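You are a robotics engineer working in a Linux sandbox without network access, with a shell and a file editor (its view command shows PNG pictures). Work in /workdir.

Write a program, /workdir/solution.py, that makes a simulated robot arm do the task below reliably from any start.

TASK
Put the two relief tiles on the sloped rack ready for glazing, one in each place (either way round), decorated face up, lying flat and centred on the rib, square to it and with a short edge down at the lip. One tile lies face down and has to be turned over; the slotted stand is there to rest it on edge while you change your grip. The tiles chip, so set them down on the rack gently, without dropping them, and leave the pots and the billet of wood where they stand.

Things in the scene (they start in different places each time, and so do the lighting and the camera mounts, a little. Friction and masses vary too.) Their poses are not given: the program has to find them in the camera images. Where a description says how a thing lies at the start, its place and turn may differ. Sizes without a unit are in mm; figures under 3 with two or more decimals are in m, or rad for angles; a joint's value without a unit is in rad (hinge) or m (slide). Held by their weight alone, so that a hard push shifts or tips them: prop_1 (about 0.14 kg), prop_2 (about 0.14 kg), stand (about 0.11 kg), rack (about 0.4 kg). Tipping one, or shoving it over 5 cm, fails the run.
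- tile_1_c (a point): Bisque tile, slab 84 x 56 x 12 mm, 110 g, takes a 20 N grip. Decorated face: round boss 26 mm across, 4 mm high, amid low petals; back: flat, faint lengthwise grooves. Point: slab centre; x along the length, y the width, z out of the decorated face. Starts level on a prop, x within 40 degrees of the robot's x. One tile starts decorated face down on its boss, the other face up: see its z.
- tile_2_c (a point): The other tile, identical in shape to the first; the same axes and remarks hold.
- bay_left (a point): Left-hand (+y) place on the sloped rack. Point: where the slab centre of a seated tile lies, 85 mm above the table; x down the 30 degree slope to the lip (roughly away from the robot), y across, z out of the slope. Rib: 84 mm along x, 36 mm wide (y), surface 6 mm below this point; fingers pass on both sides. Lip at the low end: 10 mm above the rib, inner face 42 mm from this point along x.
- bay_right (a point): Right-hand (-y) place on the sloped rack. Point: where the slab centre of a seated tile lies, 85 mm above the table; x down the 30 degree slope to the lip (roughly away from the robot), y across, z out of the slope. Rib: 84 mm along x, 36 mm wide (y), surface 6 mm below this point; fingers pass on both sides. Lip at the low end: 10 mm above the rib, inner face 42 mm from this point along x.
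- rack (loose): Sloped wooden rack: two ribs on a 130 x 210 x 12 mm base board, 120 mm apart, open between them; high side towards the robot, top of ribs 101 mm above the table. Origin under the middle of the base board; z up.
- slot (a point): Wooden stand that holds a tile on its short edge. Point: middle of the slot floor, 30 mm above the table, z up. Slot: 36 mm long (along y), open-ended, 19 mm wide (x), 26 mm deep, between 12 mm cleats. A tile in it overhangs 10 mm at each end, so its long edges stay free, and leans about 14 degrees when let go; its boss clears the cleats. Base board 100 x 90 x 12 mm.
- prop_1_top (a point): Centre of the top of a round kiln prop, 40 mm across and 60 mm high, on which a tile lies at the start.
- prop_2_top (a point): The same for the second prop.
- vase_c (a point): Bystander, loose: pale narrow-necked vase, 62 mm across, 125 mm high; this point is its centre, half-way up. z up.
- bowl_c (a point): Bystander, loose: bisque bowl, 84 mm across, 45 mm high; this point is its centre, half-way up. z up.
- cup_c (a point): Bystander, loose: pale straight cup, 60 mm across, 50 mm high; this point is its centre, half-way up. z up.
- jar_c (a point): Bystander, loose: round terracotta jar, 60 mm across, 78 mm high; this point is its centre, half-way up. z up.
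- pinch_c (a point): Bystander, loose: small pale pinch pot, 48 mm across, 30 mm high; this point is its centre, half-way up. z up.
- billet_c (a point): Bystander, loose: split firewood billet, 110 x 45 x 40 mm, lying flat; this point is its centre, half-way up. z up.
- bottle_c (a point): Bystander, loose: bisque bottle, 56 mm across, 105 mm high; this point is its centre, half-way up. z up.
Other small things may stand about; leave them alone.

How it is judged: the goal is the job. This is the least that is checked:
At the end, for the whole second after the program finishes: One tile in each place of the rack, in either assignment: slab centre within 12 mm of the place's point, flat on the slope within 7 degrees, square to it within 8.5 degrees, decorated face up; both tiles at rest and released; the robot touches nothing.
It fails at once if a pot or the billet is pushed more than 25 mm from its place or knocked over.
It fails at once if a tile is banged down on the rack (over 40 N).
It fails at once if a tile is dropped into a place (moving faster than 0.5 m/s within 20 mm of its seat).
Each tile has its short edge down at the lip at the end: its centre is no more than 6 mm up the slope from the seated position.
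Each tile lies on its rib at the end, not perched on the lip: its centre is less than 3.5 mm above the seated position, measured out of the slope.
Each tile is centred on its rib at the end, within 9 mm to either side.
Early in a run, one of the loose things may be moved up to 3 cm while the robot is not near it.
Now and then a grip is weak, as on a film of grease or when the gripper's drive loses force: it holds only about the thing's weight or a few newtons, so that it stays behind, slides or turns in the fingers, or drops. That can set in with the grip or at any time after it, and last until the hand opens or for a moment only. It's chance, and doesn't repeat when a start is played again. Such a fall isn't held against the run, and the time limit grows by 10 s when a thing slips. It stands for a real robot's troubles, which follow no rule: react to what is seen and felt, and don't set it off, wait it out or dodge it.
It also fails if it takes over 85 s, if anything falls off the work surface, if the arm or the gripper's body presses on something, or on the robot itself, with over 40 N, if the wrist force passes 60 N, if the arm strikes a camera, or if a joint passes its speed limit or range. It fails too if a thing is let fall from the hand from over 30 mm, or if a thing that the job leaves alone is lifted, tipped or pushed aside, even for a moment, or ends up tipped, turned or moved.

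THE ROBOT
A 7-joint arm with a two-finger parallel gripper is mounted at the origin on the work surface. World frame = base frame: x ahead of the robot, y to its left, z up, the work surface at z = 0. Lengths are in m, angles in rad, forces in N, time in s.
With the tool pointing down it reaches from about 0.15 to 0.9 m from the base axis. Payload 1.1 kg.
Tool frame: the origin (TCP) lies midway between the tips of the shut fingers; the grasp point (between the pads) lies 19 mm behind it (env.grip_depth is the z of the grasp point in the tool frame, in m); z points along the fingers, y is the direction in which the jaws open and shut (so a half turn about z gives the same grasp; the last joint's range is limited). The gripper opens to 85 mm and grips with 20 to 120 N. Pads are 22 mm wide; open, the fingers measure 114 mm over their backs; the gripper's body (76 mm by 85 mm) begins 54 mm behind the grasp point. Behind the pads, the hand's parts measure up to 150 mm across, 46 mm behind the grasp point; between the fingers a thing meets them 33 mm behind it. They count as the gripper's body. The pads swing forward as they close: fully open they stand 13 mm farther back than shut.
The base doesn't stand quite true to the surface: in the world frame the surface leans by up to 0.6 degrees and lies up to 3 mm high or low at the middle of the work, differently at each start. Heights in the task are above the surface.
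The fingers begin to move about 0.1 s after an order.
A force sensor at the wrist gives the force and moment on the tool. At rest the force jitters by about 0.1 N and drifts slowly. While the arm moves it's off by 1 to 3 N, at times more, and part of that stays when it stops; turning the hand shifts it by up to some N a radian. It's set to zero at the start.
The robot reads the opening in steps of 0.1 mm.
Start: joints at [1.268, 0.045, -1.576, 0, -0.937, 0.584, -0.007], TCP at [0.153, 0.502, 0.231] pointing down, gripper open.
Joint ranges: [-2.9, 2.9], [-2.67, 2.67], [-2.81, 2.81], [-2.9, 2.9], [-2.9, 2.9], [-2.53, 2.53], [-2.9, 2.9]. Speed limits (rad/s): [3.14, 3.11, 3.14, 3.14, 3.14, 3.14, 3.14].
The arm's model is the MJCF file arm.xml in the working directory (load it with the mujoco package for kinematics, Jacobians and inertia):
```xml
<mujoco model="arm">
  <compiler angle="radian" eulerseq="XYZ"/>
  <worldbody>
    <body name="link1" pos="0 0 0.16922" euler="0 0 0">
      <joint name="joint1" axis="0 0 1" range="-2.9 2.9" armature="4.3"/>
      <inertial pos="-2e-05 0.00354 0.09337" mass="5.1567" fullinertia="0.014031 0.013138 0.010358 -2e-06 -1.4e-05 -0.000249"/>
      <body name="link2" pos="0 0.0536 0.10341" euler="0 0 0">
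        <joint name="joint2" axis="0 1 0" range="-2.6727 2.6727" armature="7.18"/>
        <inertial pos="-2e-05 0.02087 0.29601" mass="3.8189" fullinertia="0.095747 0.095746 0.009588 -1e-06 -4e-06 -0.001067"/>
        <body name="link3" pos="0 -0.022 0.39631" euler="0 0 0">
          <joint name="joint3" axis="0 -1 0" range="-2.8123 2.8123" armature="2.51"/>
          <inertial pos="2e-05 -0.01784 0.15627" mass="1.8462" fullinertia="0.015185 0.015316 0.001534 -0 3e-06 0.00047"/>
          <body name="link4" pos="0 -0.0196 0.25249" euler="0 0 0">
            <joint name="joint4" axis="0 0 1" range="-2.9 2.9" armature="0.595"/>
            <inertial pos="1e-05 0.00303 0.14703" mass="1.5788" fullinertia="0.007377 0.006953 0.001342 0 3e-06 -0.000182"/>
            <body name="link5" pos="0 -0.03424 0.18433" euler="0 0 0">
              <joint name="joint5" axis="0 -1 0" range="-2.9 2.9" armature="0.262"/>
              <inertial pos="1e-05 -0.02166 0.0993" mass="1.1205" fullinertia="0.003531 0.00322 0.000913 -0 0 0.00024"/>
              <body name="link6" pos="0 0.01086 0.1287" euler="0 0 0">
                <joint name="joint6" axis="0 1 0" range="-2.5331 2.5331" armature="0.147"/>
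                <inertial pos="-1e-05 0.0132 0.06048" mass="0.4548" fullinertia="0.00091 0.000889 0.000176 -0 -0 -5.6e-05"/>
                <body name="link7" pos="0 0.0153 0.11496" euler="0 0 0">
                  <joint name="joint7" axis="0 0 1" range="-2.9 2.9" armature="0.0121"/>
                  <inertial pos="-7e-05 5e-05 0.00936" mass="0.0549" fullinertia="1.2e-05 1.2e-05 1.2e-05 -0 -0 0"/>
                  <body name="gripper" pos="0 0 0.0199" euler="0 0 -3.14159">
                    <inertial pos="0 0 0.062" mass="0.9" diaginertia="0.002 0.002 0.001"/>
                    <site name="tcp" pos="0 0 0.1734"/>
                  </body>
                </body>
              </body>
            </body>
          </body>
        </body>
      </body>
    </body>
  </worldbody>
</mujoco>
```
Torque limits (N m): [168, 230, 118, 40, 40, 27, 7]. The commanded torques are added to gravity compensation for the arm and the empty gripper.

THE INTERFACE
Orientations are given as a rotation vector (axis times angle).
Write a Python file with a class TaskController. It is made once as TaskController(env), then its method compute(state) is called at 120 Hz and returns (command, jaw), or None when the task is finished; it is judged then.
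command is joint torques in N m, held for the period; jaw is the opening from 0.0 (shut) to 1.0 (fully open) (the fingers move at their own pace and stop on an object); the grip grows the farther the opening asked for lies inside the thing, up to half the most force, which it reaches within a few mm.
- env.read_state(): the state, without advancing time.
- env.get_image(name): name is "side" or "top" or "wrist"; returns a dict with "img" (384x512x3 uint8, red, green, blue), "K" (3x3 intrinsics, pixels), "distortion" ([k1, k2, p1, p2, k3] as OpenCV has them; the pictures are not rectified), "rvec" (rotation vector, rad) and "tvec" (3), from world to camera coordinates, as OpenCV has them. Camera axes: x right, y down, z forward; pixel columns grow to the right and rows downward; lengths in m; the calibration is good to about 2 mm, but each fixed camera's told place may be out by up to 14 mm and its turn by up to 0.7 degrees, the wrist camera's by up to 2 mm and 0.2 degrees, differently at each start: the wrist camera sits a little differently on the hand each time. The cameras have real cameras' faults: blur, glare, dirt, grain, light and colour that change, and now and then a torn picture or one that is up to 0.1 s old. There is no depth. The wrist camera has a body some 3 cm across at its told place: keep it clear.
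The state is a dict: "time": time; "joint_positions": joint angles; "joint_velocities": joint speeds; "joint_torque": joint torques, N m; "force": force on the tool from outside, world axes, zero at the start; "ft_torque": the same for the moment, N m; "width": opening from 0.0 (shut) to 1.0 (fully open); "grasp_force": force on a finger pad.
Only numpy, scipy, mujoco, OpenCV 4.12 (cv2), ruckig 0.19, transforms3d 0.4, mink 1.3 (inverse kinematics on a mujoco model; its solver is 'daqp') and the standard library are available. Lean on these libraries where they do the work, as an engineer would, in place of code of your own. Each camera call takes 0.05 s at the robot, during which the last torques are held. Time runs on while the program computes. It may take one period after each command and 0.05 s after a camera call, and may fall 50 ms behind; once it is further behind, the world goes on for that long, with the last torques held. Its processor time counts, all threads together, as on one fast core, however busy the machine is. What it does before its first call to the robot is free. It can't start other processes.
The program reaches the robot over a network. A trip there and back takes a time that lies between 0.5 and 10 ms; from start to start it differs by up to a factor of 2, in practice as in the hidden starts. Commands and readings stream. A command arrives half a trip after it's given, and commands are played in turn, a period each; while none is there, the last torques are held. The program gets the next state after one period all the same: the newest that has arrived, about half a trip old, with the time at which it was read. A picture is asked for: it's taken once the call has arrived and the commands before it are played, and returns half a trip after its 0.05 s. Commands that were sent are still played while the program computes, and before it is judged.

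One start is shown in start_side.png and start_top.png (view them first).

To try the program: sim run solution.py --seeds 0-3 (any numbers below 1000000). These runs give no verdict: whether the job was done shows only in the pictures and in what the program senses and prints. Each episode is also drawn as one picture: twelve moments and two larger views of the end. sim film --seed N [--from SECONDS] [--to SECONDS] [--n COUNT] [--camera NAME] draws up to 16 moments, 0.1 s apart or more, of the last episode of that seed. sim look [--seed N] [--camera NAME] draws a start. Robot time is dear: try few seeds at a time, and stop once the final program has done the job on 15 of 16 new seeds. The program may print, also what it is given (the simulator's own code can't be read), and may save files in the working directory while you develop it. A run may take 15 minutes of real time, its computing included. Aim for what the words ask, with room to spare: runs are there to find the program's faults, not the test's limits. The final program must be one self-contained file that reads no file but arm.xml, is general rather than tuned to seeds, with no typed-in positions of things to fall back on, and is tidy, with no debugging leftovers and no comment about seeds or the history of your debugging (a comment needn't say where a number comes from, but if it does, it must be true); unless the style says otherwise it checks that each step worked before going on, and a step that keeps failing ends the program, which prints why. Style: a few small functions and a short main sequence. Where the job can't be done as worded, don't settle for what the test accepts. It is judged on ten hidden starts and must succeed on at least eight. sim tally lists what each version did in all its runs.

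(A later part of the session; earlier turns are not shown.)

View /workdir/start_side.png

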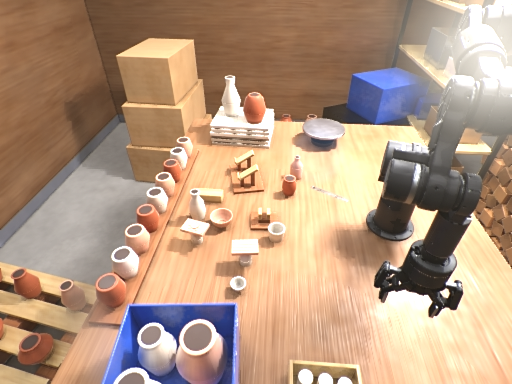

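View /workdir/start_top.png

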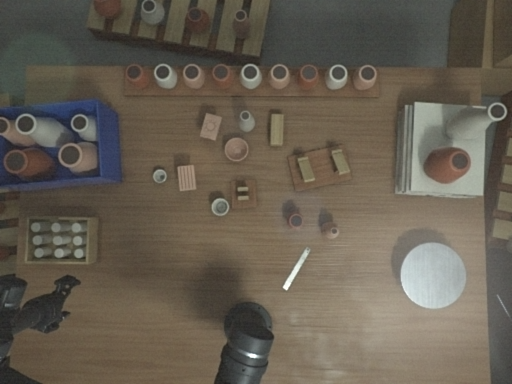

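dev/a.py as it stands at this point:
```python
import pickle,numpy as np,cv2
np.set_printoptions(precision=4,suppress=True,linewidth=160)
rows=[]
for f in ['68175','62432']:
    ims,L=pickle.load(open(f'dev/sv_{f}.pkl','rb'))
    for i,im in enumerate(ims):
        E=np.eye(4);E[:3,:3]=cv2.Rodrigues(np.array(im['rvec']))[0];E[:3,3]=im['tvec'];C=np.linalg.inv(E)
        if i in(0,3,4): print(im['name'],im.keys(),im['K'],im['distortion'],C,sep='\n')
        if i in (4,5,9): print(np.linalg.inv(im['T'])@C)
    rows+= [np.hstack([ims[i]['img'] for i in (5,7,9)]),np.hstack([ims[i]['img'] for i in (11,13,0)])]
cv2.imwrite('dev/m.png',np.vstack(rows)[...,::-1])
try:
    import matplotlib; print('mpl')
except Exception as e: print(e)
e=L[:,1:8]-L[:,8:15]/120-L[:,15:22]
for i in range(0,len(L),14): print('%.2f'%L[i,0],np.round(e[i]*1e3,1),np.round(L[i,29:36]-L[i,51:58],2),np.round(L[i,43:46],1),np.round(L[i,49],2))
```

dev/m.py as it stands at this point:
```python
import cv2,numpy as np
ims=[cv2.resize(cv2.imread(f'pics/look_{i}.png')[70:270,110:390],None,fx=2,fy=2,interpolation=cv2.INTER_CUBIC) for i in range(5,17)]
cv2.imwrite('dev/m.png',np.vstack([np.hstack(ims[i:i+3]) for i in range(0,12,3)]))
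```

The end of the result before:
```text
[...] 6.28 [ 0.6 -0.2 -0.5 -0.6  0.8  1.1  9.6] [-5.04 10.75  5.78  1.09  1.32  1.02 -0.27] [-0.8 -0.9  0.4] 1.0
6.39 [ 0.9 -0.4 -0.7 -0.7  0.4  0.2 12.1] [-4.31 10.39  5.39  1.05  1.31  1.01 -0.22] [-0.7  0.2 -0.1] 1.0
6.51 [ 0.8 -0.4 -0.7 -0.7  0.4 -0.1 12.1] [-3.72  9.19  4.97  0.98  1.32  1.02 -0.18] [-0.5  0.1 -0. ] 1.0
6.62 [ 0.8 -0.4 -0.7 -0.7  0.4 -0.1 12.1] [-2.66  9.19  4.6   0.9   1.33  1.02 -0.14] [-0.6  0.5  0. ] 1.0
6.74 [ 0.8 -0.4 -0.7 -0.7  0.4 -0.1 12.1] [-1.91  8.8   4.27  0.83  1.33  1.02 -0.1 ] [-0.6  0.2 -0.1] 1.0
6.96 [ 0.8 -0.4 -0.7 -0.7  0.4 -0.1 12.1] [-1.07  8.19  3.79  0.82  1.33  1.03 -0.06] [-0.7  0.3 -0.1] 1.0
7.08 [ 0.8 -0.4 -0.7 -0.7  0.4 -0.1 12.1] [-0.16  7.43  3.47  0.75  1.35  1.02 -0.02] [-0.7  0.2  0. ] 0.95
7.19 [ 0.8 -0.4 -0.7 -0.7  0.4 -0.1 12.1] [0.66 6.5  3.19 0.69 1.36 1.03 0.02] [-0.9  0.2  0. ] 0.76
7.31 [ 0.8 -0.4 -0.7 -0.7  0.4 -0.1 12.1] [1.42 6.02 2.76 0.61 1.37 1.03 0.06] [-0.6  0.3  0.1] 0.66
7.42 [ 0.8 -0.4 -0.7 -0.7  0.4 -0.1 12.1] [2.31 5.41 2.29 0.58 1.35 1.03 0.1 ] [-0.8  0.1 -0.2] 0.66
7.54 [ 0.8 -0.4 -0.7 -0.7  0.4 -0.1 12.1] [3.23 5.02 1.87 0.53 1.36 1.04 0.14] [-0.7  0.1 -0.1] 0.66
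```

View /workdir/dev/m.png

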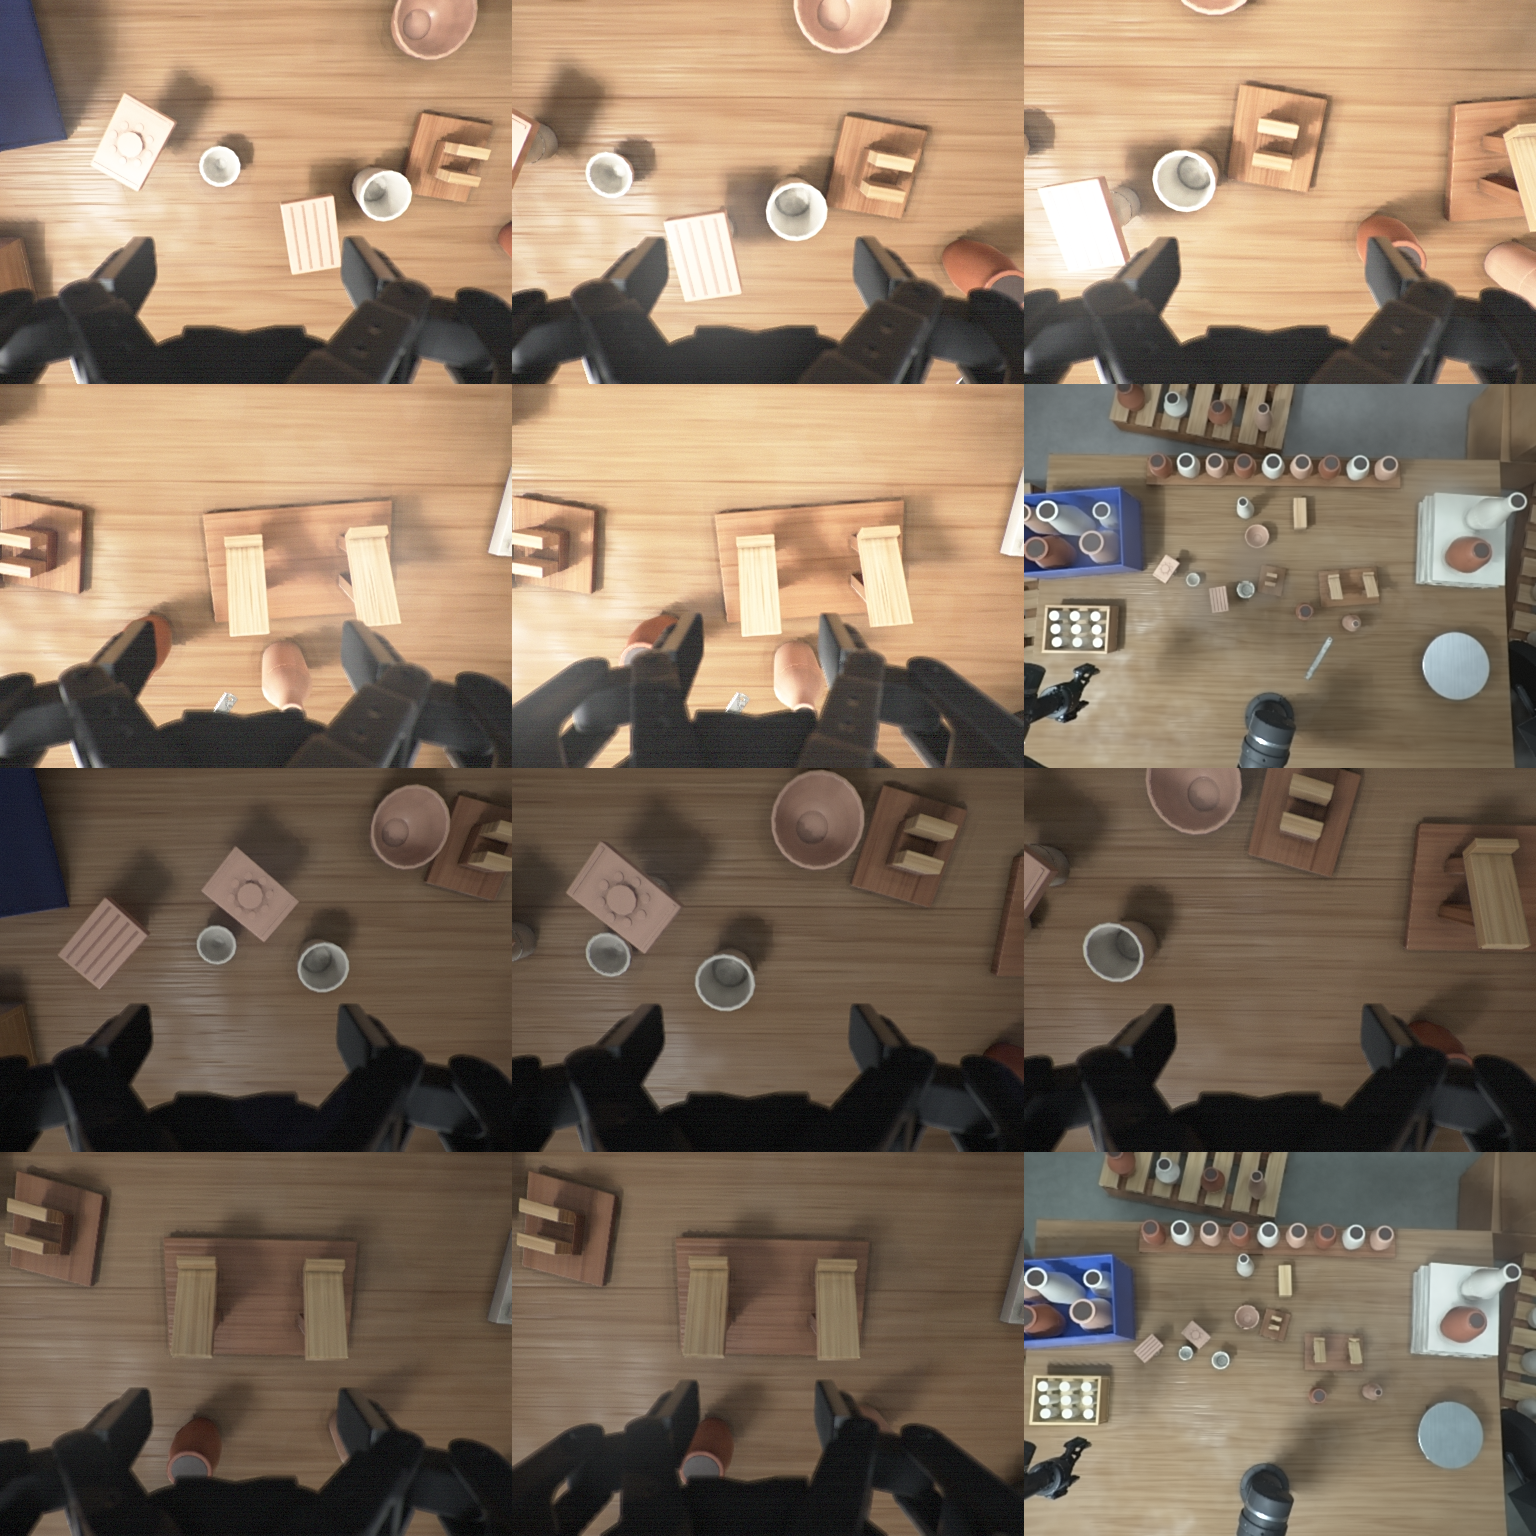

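```bash
cd /workdir; cat > dev/a.py <<'E'
import pickle,numpy as np,cv2
np.set_printoptions(precision=2,suppress=True,linewidth=160)
rows=[]
for f in ['68175','62432']:
    ims,L=pickle.load(open(f'dev/sv_{f}.pkl','rb'))
    for j in range(7):
        v=L[:,22+j];m=abs(v)>.02
        if m.sum()>10: print(j,m.sum(),np.linalg.lstsq(np.c_[np.sign(v),v,v*0+1][m],(L[:,29+j]-L[:,51+j])[m],rcond=None)[0])
    z=lambda i,x,y,w:cv2.resize(cv2.normalize(ims[i]['img'][y:y+w*3//4,x:x+w],None,0,255,cv2.NORM_MINMAX),(800,600),interpolation=cv2.INTER_CUBIC)
    rows.append(np.hstack([z(11,190,95,224),z(7,290,100,168)] if f=='68175' else [z(11,150,60,224),z(9,210,0,168)]))
cv2.imwrite('dev/m.png',np.vstack(rows)[...,::-1])
E
python dev/a.py; for s in $(seq 13 40); do sim look --seed $s --camera top >/dev/null; done; ls pics | wc -l
```

View /workdir/dev/m.png

```text
0 462 [ 2.45  3.26 -2.45]
1 343 [11.13  4.12  0.1 ]
2 393 [5.86 2.82 0.  ]
4 141 [ 1.37  0.2  -0.01]
5 267 [1.04 0.44 0.  ]
6 403 [0.24 0.21 0.  ]
0 462 [ 2.45  3.25 -2.45]
1 343 [11.11  4.19  0.09]
2 393 [5.87 2.78 0.01]
4 142 [ 1.36  0.24 -0.  ]
5 265 [ 1.04  0.43 -0.  ]
6 402 [0.24 0.21 0.  ]
46
```

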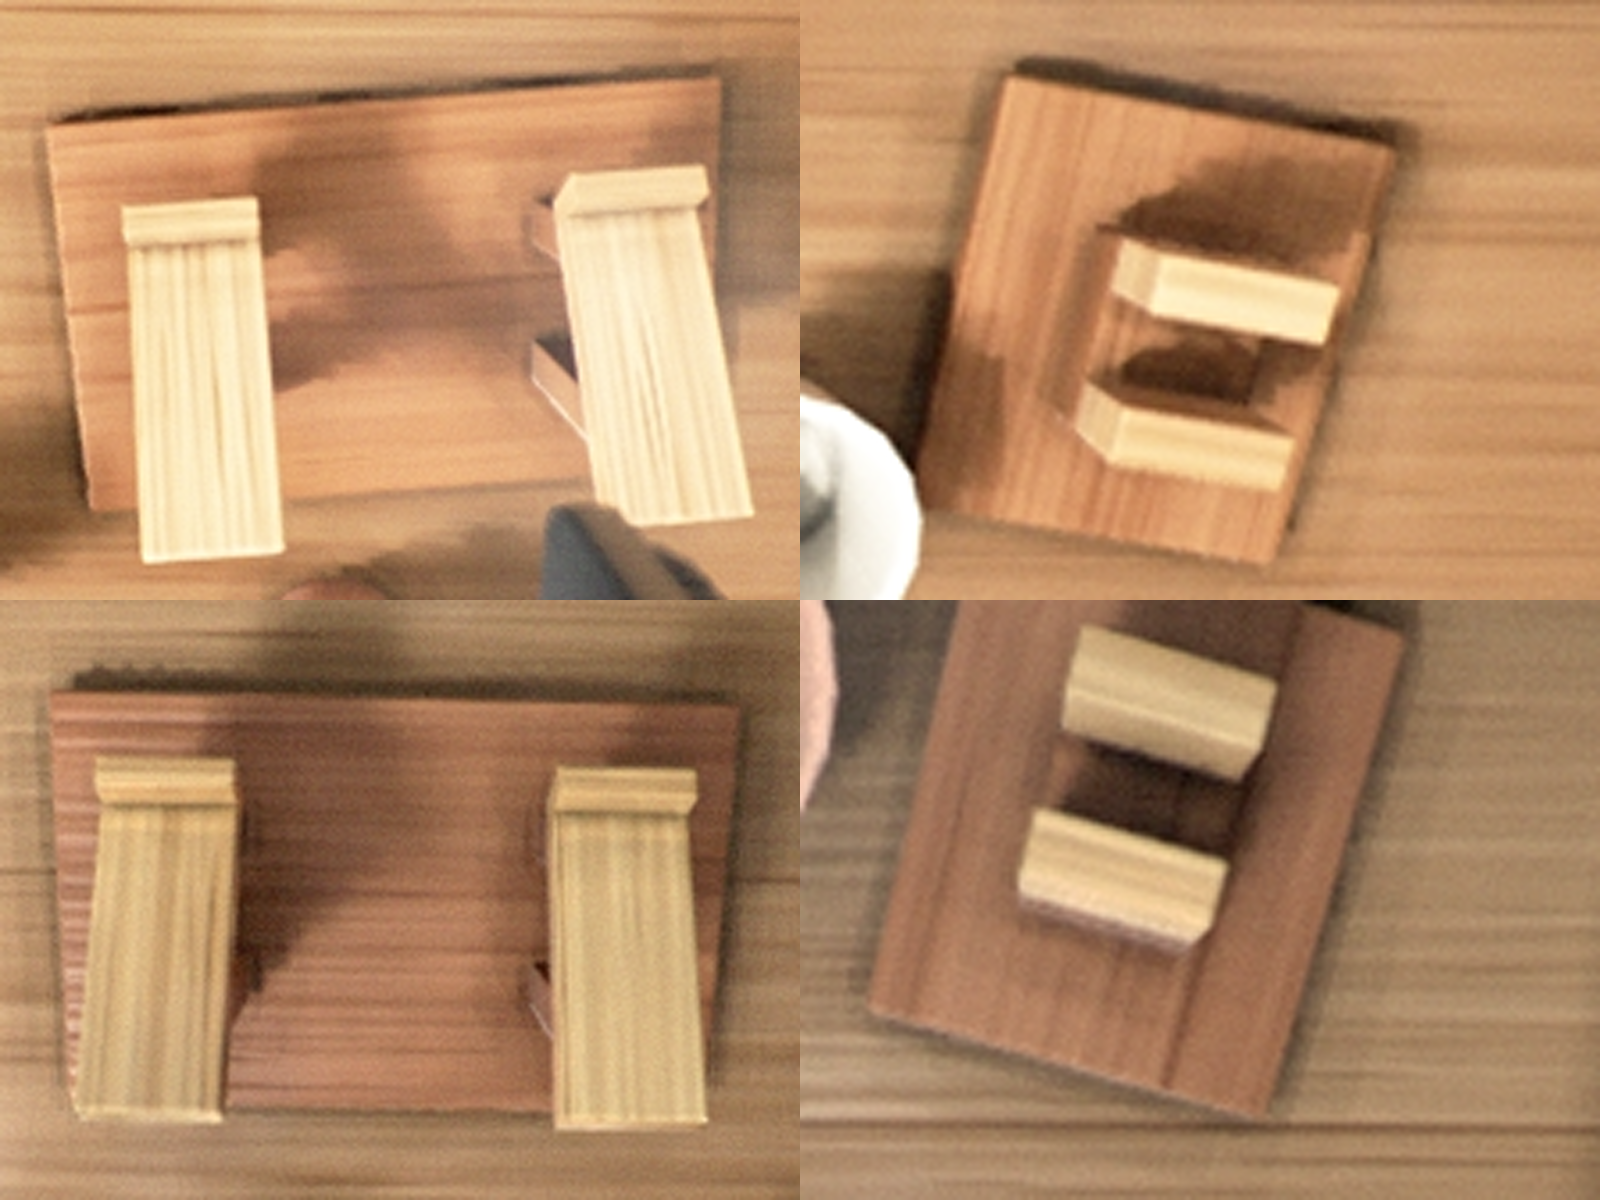

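```bash
cd /workdir; cat > dev/vis.py <<'E'
"""Puts two relief tiles face up on a sloped rack, turning one over by way of a slotted stand."""
from collections import namedtuple
from itertools import product

import cv2
import mink
import mujoco
import numpy as np
import ruckig
from scipy.interpolate import CubicSpline
from scipy.optimize import minimize
from scipy.spatial.transform import Rotation

cv2.setNumThreads(1)
MM, DEG, DT = 1e-3, np.pi / 180, 1 / 120


class Failure(Exception):
    """A step that keeps failing; ends the program."""


# ---------------------------------------------------------------- geometry

def pose(x=0, y=0, z=0, rx=0, ry=0, rz=0):
    """A 4 x 4 transform from millimetres and degrees."""
    T = np.eye(4)
    T[:3, :3] = Rotation.from_euler("xyz", [rx, ry, rz], degrees=True).as_matrix()
    T[:3, 3] = x * MM, y * MM, z * MM
    return T


def apply(T, points):
    return points @ T[:3, :3].T + T[:3, 3]


def offset(frame, T):
    """T as seen from a frame: x, y, z in millimetres, then its rotation vector in degrees."""
    D = inv(frame) @ T
    return np.r_[D[:3, 3] / MM, Rotation.from_matrix(D[:3, :3]).as_rotvec(degrees=True)]


inv = np.linalg.inv

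# A shape is a list of parts. Each row of edges holds a point on an edge and the normals of the
# two faces that meet there; shade is 1 for a part paler than its surroundings, -1 for a darker
# one and 0 where it can be either.
Part = namedtuple("Part", "edges shade frame half")


def box(frame, size, shade, spacing=6):
    half, rows = np.array(size) * MM / 2, []
    for axis, s, t in product(range(3), (-1, 1), (-1, 1)):
        along, a, b = np.roll(np.eye(3), -axis, axis=0)
        count = max(1, round(size[axis] / spacing))
        for u in (2 * np.arange(count) + 1) / count - 1:
            rows.append([(u * along + s * a + t * b) * half, s * a, t * b])
    edges = np.array(rows) @ frame[:3, :3].T
    edges[:, 0] += frame[:3, 3]
    return Part(edges, shade, frame, half)


def disc(radius, height, shade):
    angle, up = np.arange(0, 360, 20) * DEG, np.array([0, 0, 1])
    out = np.c_[np.cos(angle), np.sin(angle), 0 * angle]
    edges = np.stack([(radius * out + height * up) * MM, 0.1 * out + up, 0.1 * out - up], axis=1)
    return Part(edges, shade, pose(), np.zeros(3))


TILE = [box(pose(), (84, 56, 12), 1, 4)]
SLOT = pose(z=30 + 42, ry=90)  # a tile upright in the stand, its x pointing down
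STAND = [box(pose(z=6), (100, 90, 12), 0, 14)] + [
    box(pose(x, 0, 43), (12, 36, 26), 1, 4) for x in (-15.5, 15.5)]
BAYS = [pose(0, y, 85, ry=30) for y in (-60, 60)]
RACK = [box(pose(z=6), (130, 210, 12), 0, 20)] + [
    part for bay in BAYS for part in (box(bay @ pose(z=-11), (84, 36, 10), 1),
                                      box(bay @ pose(46, 0, -6), (8, 36, 20), 1))]
Pot = namedtuple("Pot", "radius height shape")
POTS = {
    "vase": Pot(31, 125, [disc(12, 125, -1), disc(30, 45, 1)]),
    "bottle": Pot(28, 105, [disc(9, 105, -1), disc(28, 45, 0)]),
    "jar": Pot(30, 78, [disc(19, 78, 0), disc(30, 45, 0)]),
    "cup": Pot(30, 50, [disc(30, 50, 1), disc(23, 50, -1)]),
    "bowl": Pot(42, 45, [disc(42, 45, 1), disc(35, 45, -1)]),
    "pinch pot": Pot(24, 30, [disc(24, 30, 1), disc(17, 30, -1)]),
}


# ---------------------------------------------------------------- vision

class View:
    """Pictures from one camera position, averaged and rectified, with their gradients."""

    def __init__(self, shots):
        shot = shots[-1]
        self.K, self.from_world = np.array(shot["K"]), np.eye(4)
        self.from_world[:3, :3] = Rotation.from_rotvec(shot["rvec"]).as_matrix()
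        self.from_world[:3, 3] = shot["tvec"]
        image = np.mean([s["img"] for s in shots], axis=0, dtype=np.float32)
        self.image = cv2.undistort(image, self.K, np.array(shot["distortion"]))
        # Green and blue tell bisque and pale wood from the reddish boards and table.
        self.tone = np.log(self.image[..., 1] + self.image[..., 2] + 40)
        self.fine, self.coarse = self.gradient(0.7), self.gradient(1.8)

    def gradient(self, blur):
        tone = cv2.GaussianBlur(self.tone, None, blur) * np.hypot(1, blur) / 8
        return np.dstack([cv2.Sobel(tone, -1, 1, 0), cv2.Sobel(tone, -1, 0, 1)])

    def sample(self, layer, x, y, z):
        """Values of a layer at points given in camera coordinates."""
        (fx, _, cx), (_, fy, cy), _ = self.K.tolist()
        return cv2.remap(getattr(self, layer), np.float32(fx * x / z + cx),
                         np.float32(fy * y / z + cy), cv2.INTER_LINEAR)


def visible_edges(shape, view, T):
    """Edge points that the camera sees, their outward normals in the picture, and their shades."""
    to_camera = view.from_world @ T
    points, a, b = np.concatenate([part.edges for part in shape]).transpose(1, 0, 2)
    shade = np.concatenate([np.full(len(part.edges), part.shade) for part in shape])
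    sight = inv(to_camera)[:3, 3] - points
    faces = ((a * sight).sum(1) > 0).astype(int) + ((b * sight).sum(1) > 0)
    seen = faces > 0
    for part in shape:
        start, ray = apply(inv(part.frame), points), sight @ part.frame[:3, :3] + 1e-12
        near, far = np.sort([(-part.half - start) / ray, (part.half - start) / ray], axis=0)
        seen &= far.min(1) < np.maximum(near.max(1), 0) + 1e-4
    normal = np.cross(np.cross(a, b), sight)
    normal = (normal * np.sign((normal * (a + b)).sum(1))[:, None] @ to_camera[:2, :3].T)[seen]
    normal /= np.linalg.norm(normal, axis=1, keepdims=True) + 1e-12
    return points[seen], np.float32(normal), np.float32(shade * (faces == 1))[seen]


def support(view, layer, edges, T, shifts=np.zeros((1, 3))):
    """How well the picture bears out each edge point; one row for each world shift of T."""
    points, normal, shade = edges
    points = np.float32(apply(view.from_world @ T, points))
    shifts = np.float32(shifts @ view.from_world[:3, :3].T)
    g = view.sample(layer, *(shifts[:, [k]] + points[:, k] for k in range(3))) / 0.02
    across = -g[..., 0] * normal[:, 0] - g[..., 1] * normal[:, 1]
    along = g[..., 0] * normal[:, 1] - g[..., 1] * normal[:, 0]
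    contrast = np.where(shade == 0, abs(across), shade * across) - abs(along)
    return np.log1p(np.maximum(contrast, 0)) * np.float32(0.5 + 0.5 * abs(shade))


def search(shape, views, layer, guesses, reach, step, count=1):
    """The best distinct poses on a level grid of +-reach (x, y; mm) about any of the guesses."""
    x, y = np.meshgrid(*(np.arange(-r, r + 1, step) * MM for r in reach))
    shifts = np.c_[x.ravel(), y.ravel(), np.zeros(x.size)]
    scores = np.array([sum(np.minimum(support(v, layer, visible_edges(shape, v, T), T, shifts), 1).mean(1)
                           for v in views) for T in guesses])
    places = np.array([T[:3, 3] + shifts for T in guesses])
    found = []
    for _ in range(count):
        best = np.unravel_index(scores.argmax(), scores.shape)
        found.append(pose(*shifts[best[1]] / MM) @ guesses[best[0]])
        SC.append(scores[best])
        scores[np.linalg.norm(places - places[best], axis=2) < 50 * MM] = -1
    return found
SC=[]

def refine(shape, views, T, sigma):
    """The nearby pose that fits the edges best, and the share of the outline seen there."""
    for layer, size in (("coarse", 2.0), ("fine", 0.7)):
        edges = [visible_edges(shape, view, T) for view in views]

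        def cost(d):
            moved = T @ pose(*d)
            fit = np.mean([support(v, layer, e, moved).mean() for v, e in zip(views, edges)])
            return 0.005 * np.sum((d / sigma) ** 2) - fit

        simplex = np.vstack([np.zeros(6), np.diag(np.minimum(sigma, size))])
        T = T @ pose(*minimize(cost, np.zeros(6), method="Nelder-Mead", options=dict(
            initial_simplex=simplex, xatol=0.1 * size, fatol=1e-3, maxfev=300)).x)
    outline = np.concatenate([support(v, "fine", e, T)[0, e[2] != 0] for v, e in zip(views, edges)])
    return T, np.mean(outline > 0.3)
E
cat > dev/t.py <<'E'
import sys,pickle,time;sys.path.insert(0,'dev')
from vis import *
np.set_printoptions(precision=2,suppress=True,linewidth=200)
def draw(im,shape,v,T,k,c):
    p,n,s=visible_edges(shape,v,T);p=apply(v.from_world@T,p)@v.K.T;p=(p[:,:2]/p[:,2:]+.5)*k-.5
    for q,ss in zip(p,s): cv2.circle(im,tuple(np.int32(q*16)),12,c if ss else (0,0,255),-1,cv2.LINE_AA,4)
if __name__=='__main__':
  ref=pickle.load(open('dev/sv_68175.pkl','rb'))[0][0]
  out=[]
  for i in range(5,45):
    v=View([dict(ref,img=cv2.imread(f'pics/look_{i}.png')[...,::-1])]);im=cv2.resize(np.uint8(v.image),None,fx=1.5,fy=1.5);t=time.process_time();SC.clear()
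    R=[(TILE,search(TILE,[v],'fine',[pose(550,220,68,rz=a) for a in range(-42,43,7)],(250,280),4,3)[:2],(0,255,0)),
       (STAND,search(STAND,[v],'fine',[pose(550,0,0,rz=a) for a in range(-42,43,7)],(200,200),4,2)[:1],(0,255,255)),
       (RACK,search(RACK,[v],'fine',[pose(550,-250,0,rz=a) for a in range(-28,29,4)],(180,200),4,2)[:1],(0,255,0))]
    for sh,Ts,c in R:
        for T in Ts: draw(im,sh,v,T,1.5,c)
    for n,p in POTS.items():
        T=search(p.shape,[v],'fine',[pose(530,0,0)],(280,450),3,2)[0];q=apply(v.from_world,T[:3,3])@v.K.T
        cv2.putText(im,n[0]+n[2],tuple(np.int32(q[:2]/q[2]*1.5)),0,.45,(255,255,0))
    print(i-4,np.array(SC),'%.1f'%(time.process_time()-t))
    out.append(im[120:400,165:585])
  for k in (0,1): cv2.imwrite(f'dev/m{k}.png',np.vstack([np.hstack(out[i:i+4]) for i in range(20*k,20*k+20,4)])[...,::-1])
E
OPENBLAS_NUM_THREADS=1 python dev/t.py
```

View /workdir/dev/m0.png

View /workdir/dev/m1.png

```text
Traceback (most recent call last):
  File "/workdir/dev/t.py", line 18, in <module>
    T=search(p.shape,[v],'fine',[pose(530,0,0)],(280,450),3,2)[0];q=apply(v.from_world,T[:3,3])@v.K.T
      ~~~~~~^^^^^^^^^^^^^^^^^^^^^^^^^^^^^^^^^^^^^^^^^^^^^^^^^^
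  File "/workdir/dev/vis.py", line 149, in search
    scores = np.array([sum(np.minimum(support(v, layer, visible_edges(shape, v, T), T, shifts), 1).mean(1)
                       ~~~^^^^^^^^^^^^^^^^^^^^^^^^^^^^^^^^^^^^^^^^^^^^^^^^^^^^^^^^^^^^^^^^^^^^^^^^^^^^^^^^
  File "/workdir/dev/vis.py", line 149, in <genexpr>
    scores = np.array([sum(np.minimum(support(v, layer, visible_edges(shape, v, T), T, shifts), 1).mean(1)
                                      ~~~~~~~^^^^^^^^^^^^^^^^^^^^^^^^^^^^^^^^^^^^^^^^^^^^^^^^^
  File "/workdir/dev/vis.py", line 138, in support
    g = view.sample(layer, *(shifts[:, [k]] + points[:, k] for k in range(3))) / 0.02
        ~~~~~~~~~~~^^^^^^^^^^^^^^^^^^^^^^^^^^^^^^^^^^^^^^^^^^^^^^^^^^^^^^^^^^^
  File "/workdir/dev/vis.py", line 111, in sample
    return cv2.remap(getattr(self, layer), np.float32(fx * x / z + cx),
           ~~~~~~~~~^^^^^^^^^^^^^^^^^^^^^^^^^^^^^^^^^^^^^^^^^^^^^^^^^^^
cv2.error: OpenCV(4.12.0) /io/opencv/modules/imgproc/src/imgwarp.cpp:1713: error: (-215:Assertion failed) dst.cols < SHRT_MAX && dst.rows < SHRT_MAX && src.cols < SHRT_MAX && src.rows < SHRT_MAX in function 'remap'
```

```text
The path /workdir/dev/m0.png does not exist. Please provide a valid path.
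```

```text
The path /workdir/dev/m1.png does not exist. Please provide a valid path.
```

```bash
cd /workdir; sed -i 's/(280,450),3,2/(270,450),4,2/' dev/t.py; OPENBLAS_NUM_THREADS=1 python dev/t.py
```

View /workdir/dev/m0.png

View /workdir/dev/m1.png

```text
1 [0.9  0.87 0.74 0.63 0.52 0.71 0.39 0.89 0.77 0.78 0.78 0.78 0.69 1.   0.47 0.89 0.47 0.92 0.61] 7.9
2 [0.94 0.91 0.66 0.72 0.48 0.82 0.45 0.82 0.82 0.8  0.79 0.87 0.79 1.   0.68 0.86 0.46 1.   0.67] 9.5
3 [0.93 0.89 0.59 0.67 0.55 0.75 0.43 0.73 0.73 0.77 0.73 0.9  0.69 0.96 0.48 0.83 0.48 1.   0.68] 9.3
4 [0.93 0.93 0.58 0.65 0.51 0.64 0.36 0.91 0.82 0.9  0.75 0.79 0.63 0.83 0.55 0.72 0.42 0.67 0.65] 7.7
5 [0.91 0.81 0.65 0.69 0.47 0.71 0.44 0.84 0.69 0.82 0.78 0.84 0.67 0.91 0.48 0.75 0.45 0.76 0.72] 8.6
6 [0.89 0.69 0.62 0.74 0.46 0.71 0.39 0.91 0.81 0.78 0.72 0.77 0.71 1.   0.57 0.77 0.48 0.8  0.71] 6.8
7 [0.92 0.91 0.58 0.63 0.5  0.74 0.43 0.87 0.64 0.76 0.71 0.88 0.69 1.   0.55 0.73 0.47 0.83 0.7 ] 8.5
8 [0.94 0.94 0.66 0.7  0.5  0.74 0.46 0.92 0.69 0.82 0.73 0.83 0.68 0.93 0.52 0.79 0.46 0.84 0.67] 8.3
9 [0.91 0.87 0.58 0.66 0.48 0.68 0.39 0.9  0.85 0.81 0.72 0.75 0.68 0.97 0.49 0.86 0.46 0.73 0.7 ] 10.8
10 [0.94 0.92 0.65 0.75 0.47 0.76 0.5  0.91 0.9  0.82 0.78 0.84 0.69 0.93 0.54 0.82 0.46 0.74 0.72] 9.8
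11 [0.9  0.88 0.56 0.58 0.43 0.6  0.36 0.91 0.64 0.72 0.58 0.63 0.55 0.78 0.44 0.75 0.39 0.64 0.63] 8.3
12 [0.94 0.88 0.65 0.64 0.52 0.76 0.46 0.84 0.53 0.76 0.69 0.71 0.67 0.94 0.51 0.8  0.47 0.83 0.69] 7.9
13 [0.95 0.91 0.68 0.64 0.48 0.72 0.4  0.89 0.66 0.77 0.75 0.77 0.74 0.83 0.49 0.9  0.44 0.91 0.73] 9.3
14 [0.94 0.94 0.63 0.68 0.52 0.66 0.41 0.81 0.6  0.75 0.72 0.74 0.71 0.92 0.47 0.86 0.45 0.88 0.74] 8.2
15 [0.94 0.92 0.63 0.64 0.52 0.66 0.4  0.82 0.68 0.75 0.7  0.76 0.63 0.98 0.52 0.86 0.49 0.71 0.7 ] 5.8
16 [0.93 0.92 0.65 0.69 0.52 0.7  0.43 0.88 0.61 0.79 0.69 0.74 0.73 1.   0.51 0.88 0.48 0.76 0.62] 5.9
17 [0.94 0.62 0.62 0.66 0.52 0.73 0.43 0.89 0.72 0.87 0.78 0.82 0.68 0.93 0.51 0.85 0.51 0.91 0.73] 6.8
18 [0.91 0.9  0.55 0.69 0.46 0.58 0.37 0.92 0.81 0.9  0.68 0.74 0.69 0.89 0.5  0.76 0.51 0.72 0.69] 5.7
19 [0.92 0.84 0.65 0.74 0.49 0.65 0.41 0.9  0.65 0.79 0.63 0.7  0.64 0.96 0.47 0.87 0.52 0.79 0.72] 6.8
20 [0.86 0.77 0.59 0.63 0.48 0.7  0.42 0.89 0.72 0.82 0.74 0.86 0.69 0.87 0.48 0.72 0.51 0.75 0.69] 7.9
21 [0.94 0.93 0.59 0.67 0.5  0.75 0.4  0.77 0.66 0.77 0.73 0.82 0.7  0.94 0.54 0.77 0.51 0.94 0.71] 6.1
22 [0.92 0.92 0.58 0.66 0.54 0.8  0.48 0.88 0.7  0.78 0.71 0.89 0.71 1.   0.48 0.91 0.49 0.98 0.69] 5.4
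23 [0.94 0.92 0.59 0.64 0.48 0.73 0.4  0.75 0.58 0.7  0.65 0.67 0.67 0.87 0.56 0.91 0.46 0.76 0.69] 6.8
24 [0.93 0.92 0.63 0.73 0.57 0.75 0.51 0.87 0.8  0.86 0.75 0.84 0.72 0.96 0.49 0.83 0.48 0.83 0.67] 7.6
25 [0.93 0.87 0.65 0.68 0.5  0.72 0.49 0.71 0.58 0.72 0.68 0.71 0.66 0.84 0.51 0.81 0.46 0.79 0.75] 8.3
26 [0.93 0.67 0.62 0.67 0.51 0.74 0.44 0.92 0.84 0.87 0.75 0.81 0.67 0.92 0.52 0.74 0.42 0.8  0.76] 8.2
27 [0.94 0.93 0.64 0.67 0.54 0.71 0.49 0.8  0.67 0.8  0.74 0.83 0.76 0.95 0.51 0.81 0.46 0.88 0.7 ] 10.1
28 [0.94 0.92 0.63 0.65 0.53 0.69 0.45 0.74 0.72 0.74 0.69 0.83 0.67 0.89 0.5  0.86 0.47 0.85 0.7 ] 7.2
29 [0.94 0.92 0.61 0.76 0.54 0.78 0.45 0.82 0.72 0.77 0.75 0.92 0.71 1.   0.54 0.86 0.5  1.   0.71] 7.8
30 [0.95 0.92 0.63 0.75 0.49 0.71 0.43 0.84 0.62 0.79 0.73 0.76 0.72 0.97 0.5  0.85 0.45 0.73 0.71] 9.8
31 [0.94 0.94 0.61 0.68 0.53 0.71 0.39 0.92 0.56 0.81 0.68 0.73 0.71 0.92 0.47 0.87 0.47 0.72 0.7 ] 7.1
32 [0.89 0.87 0.62 0.69 0.47 0.68 0.44 0.85 0.82 0.78 0.72 0.76 0.7  0.84 0.47 0.9  0.44 0.91 0.74] 8.7
33 [0.93 0.81 0.64 0.64 0.48 0.71 0.41 0.92 0.81 0.8  0.77 0.79 0.66 0.99 0.51 0.91 0.47 0.69 0.67] 6.6
34 [0.92 0.92 0.64 0.78 0.51 0.7  0.43 0.76 0.75 0.76 0.75 0.85 0.71 0.86 0.51 0.76 0.49 0.79 0.74] 6.8
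35 [0.94 0.93 0.67 0.69 0.44 0.69 0.42 0.9  0.86 0.79 0.74 0.83 0.69 1.   0.52 0.86 0.55 0.86 0.75] 6.8
36 [0.94 0.62 0.56 0.71 0.46 0.69 0.5  0.84 0.75 0.85 0.7  0.81 0.65 1.   0.57 0.82 0.46 0.93 0.71] 5.6
37 [0.93 0.91 0.64 0.72 0.51 0.72 0.43 0.88 0.81 0.78 0.77 0.84 0.67 0.94 0.52 0.86 0.45 0.77 0.7 ] 5.8
38 [0.93 0.93 0.68 0.73 0.58 0.7  0.44 0.82 0.76 0.77 0.74 0.88 0.66 0.9  0.52 0.84 0.43 0.68 0.66] 7.1
39 [0.96 0.94 0.64 0.55 0.51 0.61 0.37 0.83 0.71 0.73 0.72 0.73 0.7  0.98 0.5  0.89 0.47 0.69 0.67] 5.6
40 [0.94 0.91 0.65 0.81 0.44 0.75 0.45 0.89 0.69 0.76 0.7  0.74 0.68 0.95 0.48 0.89 0.42 0.86 0.67] 8.0
```

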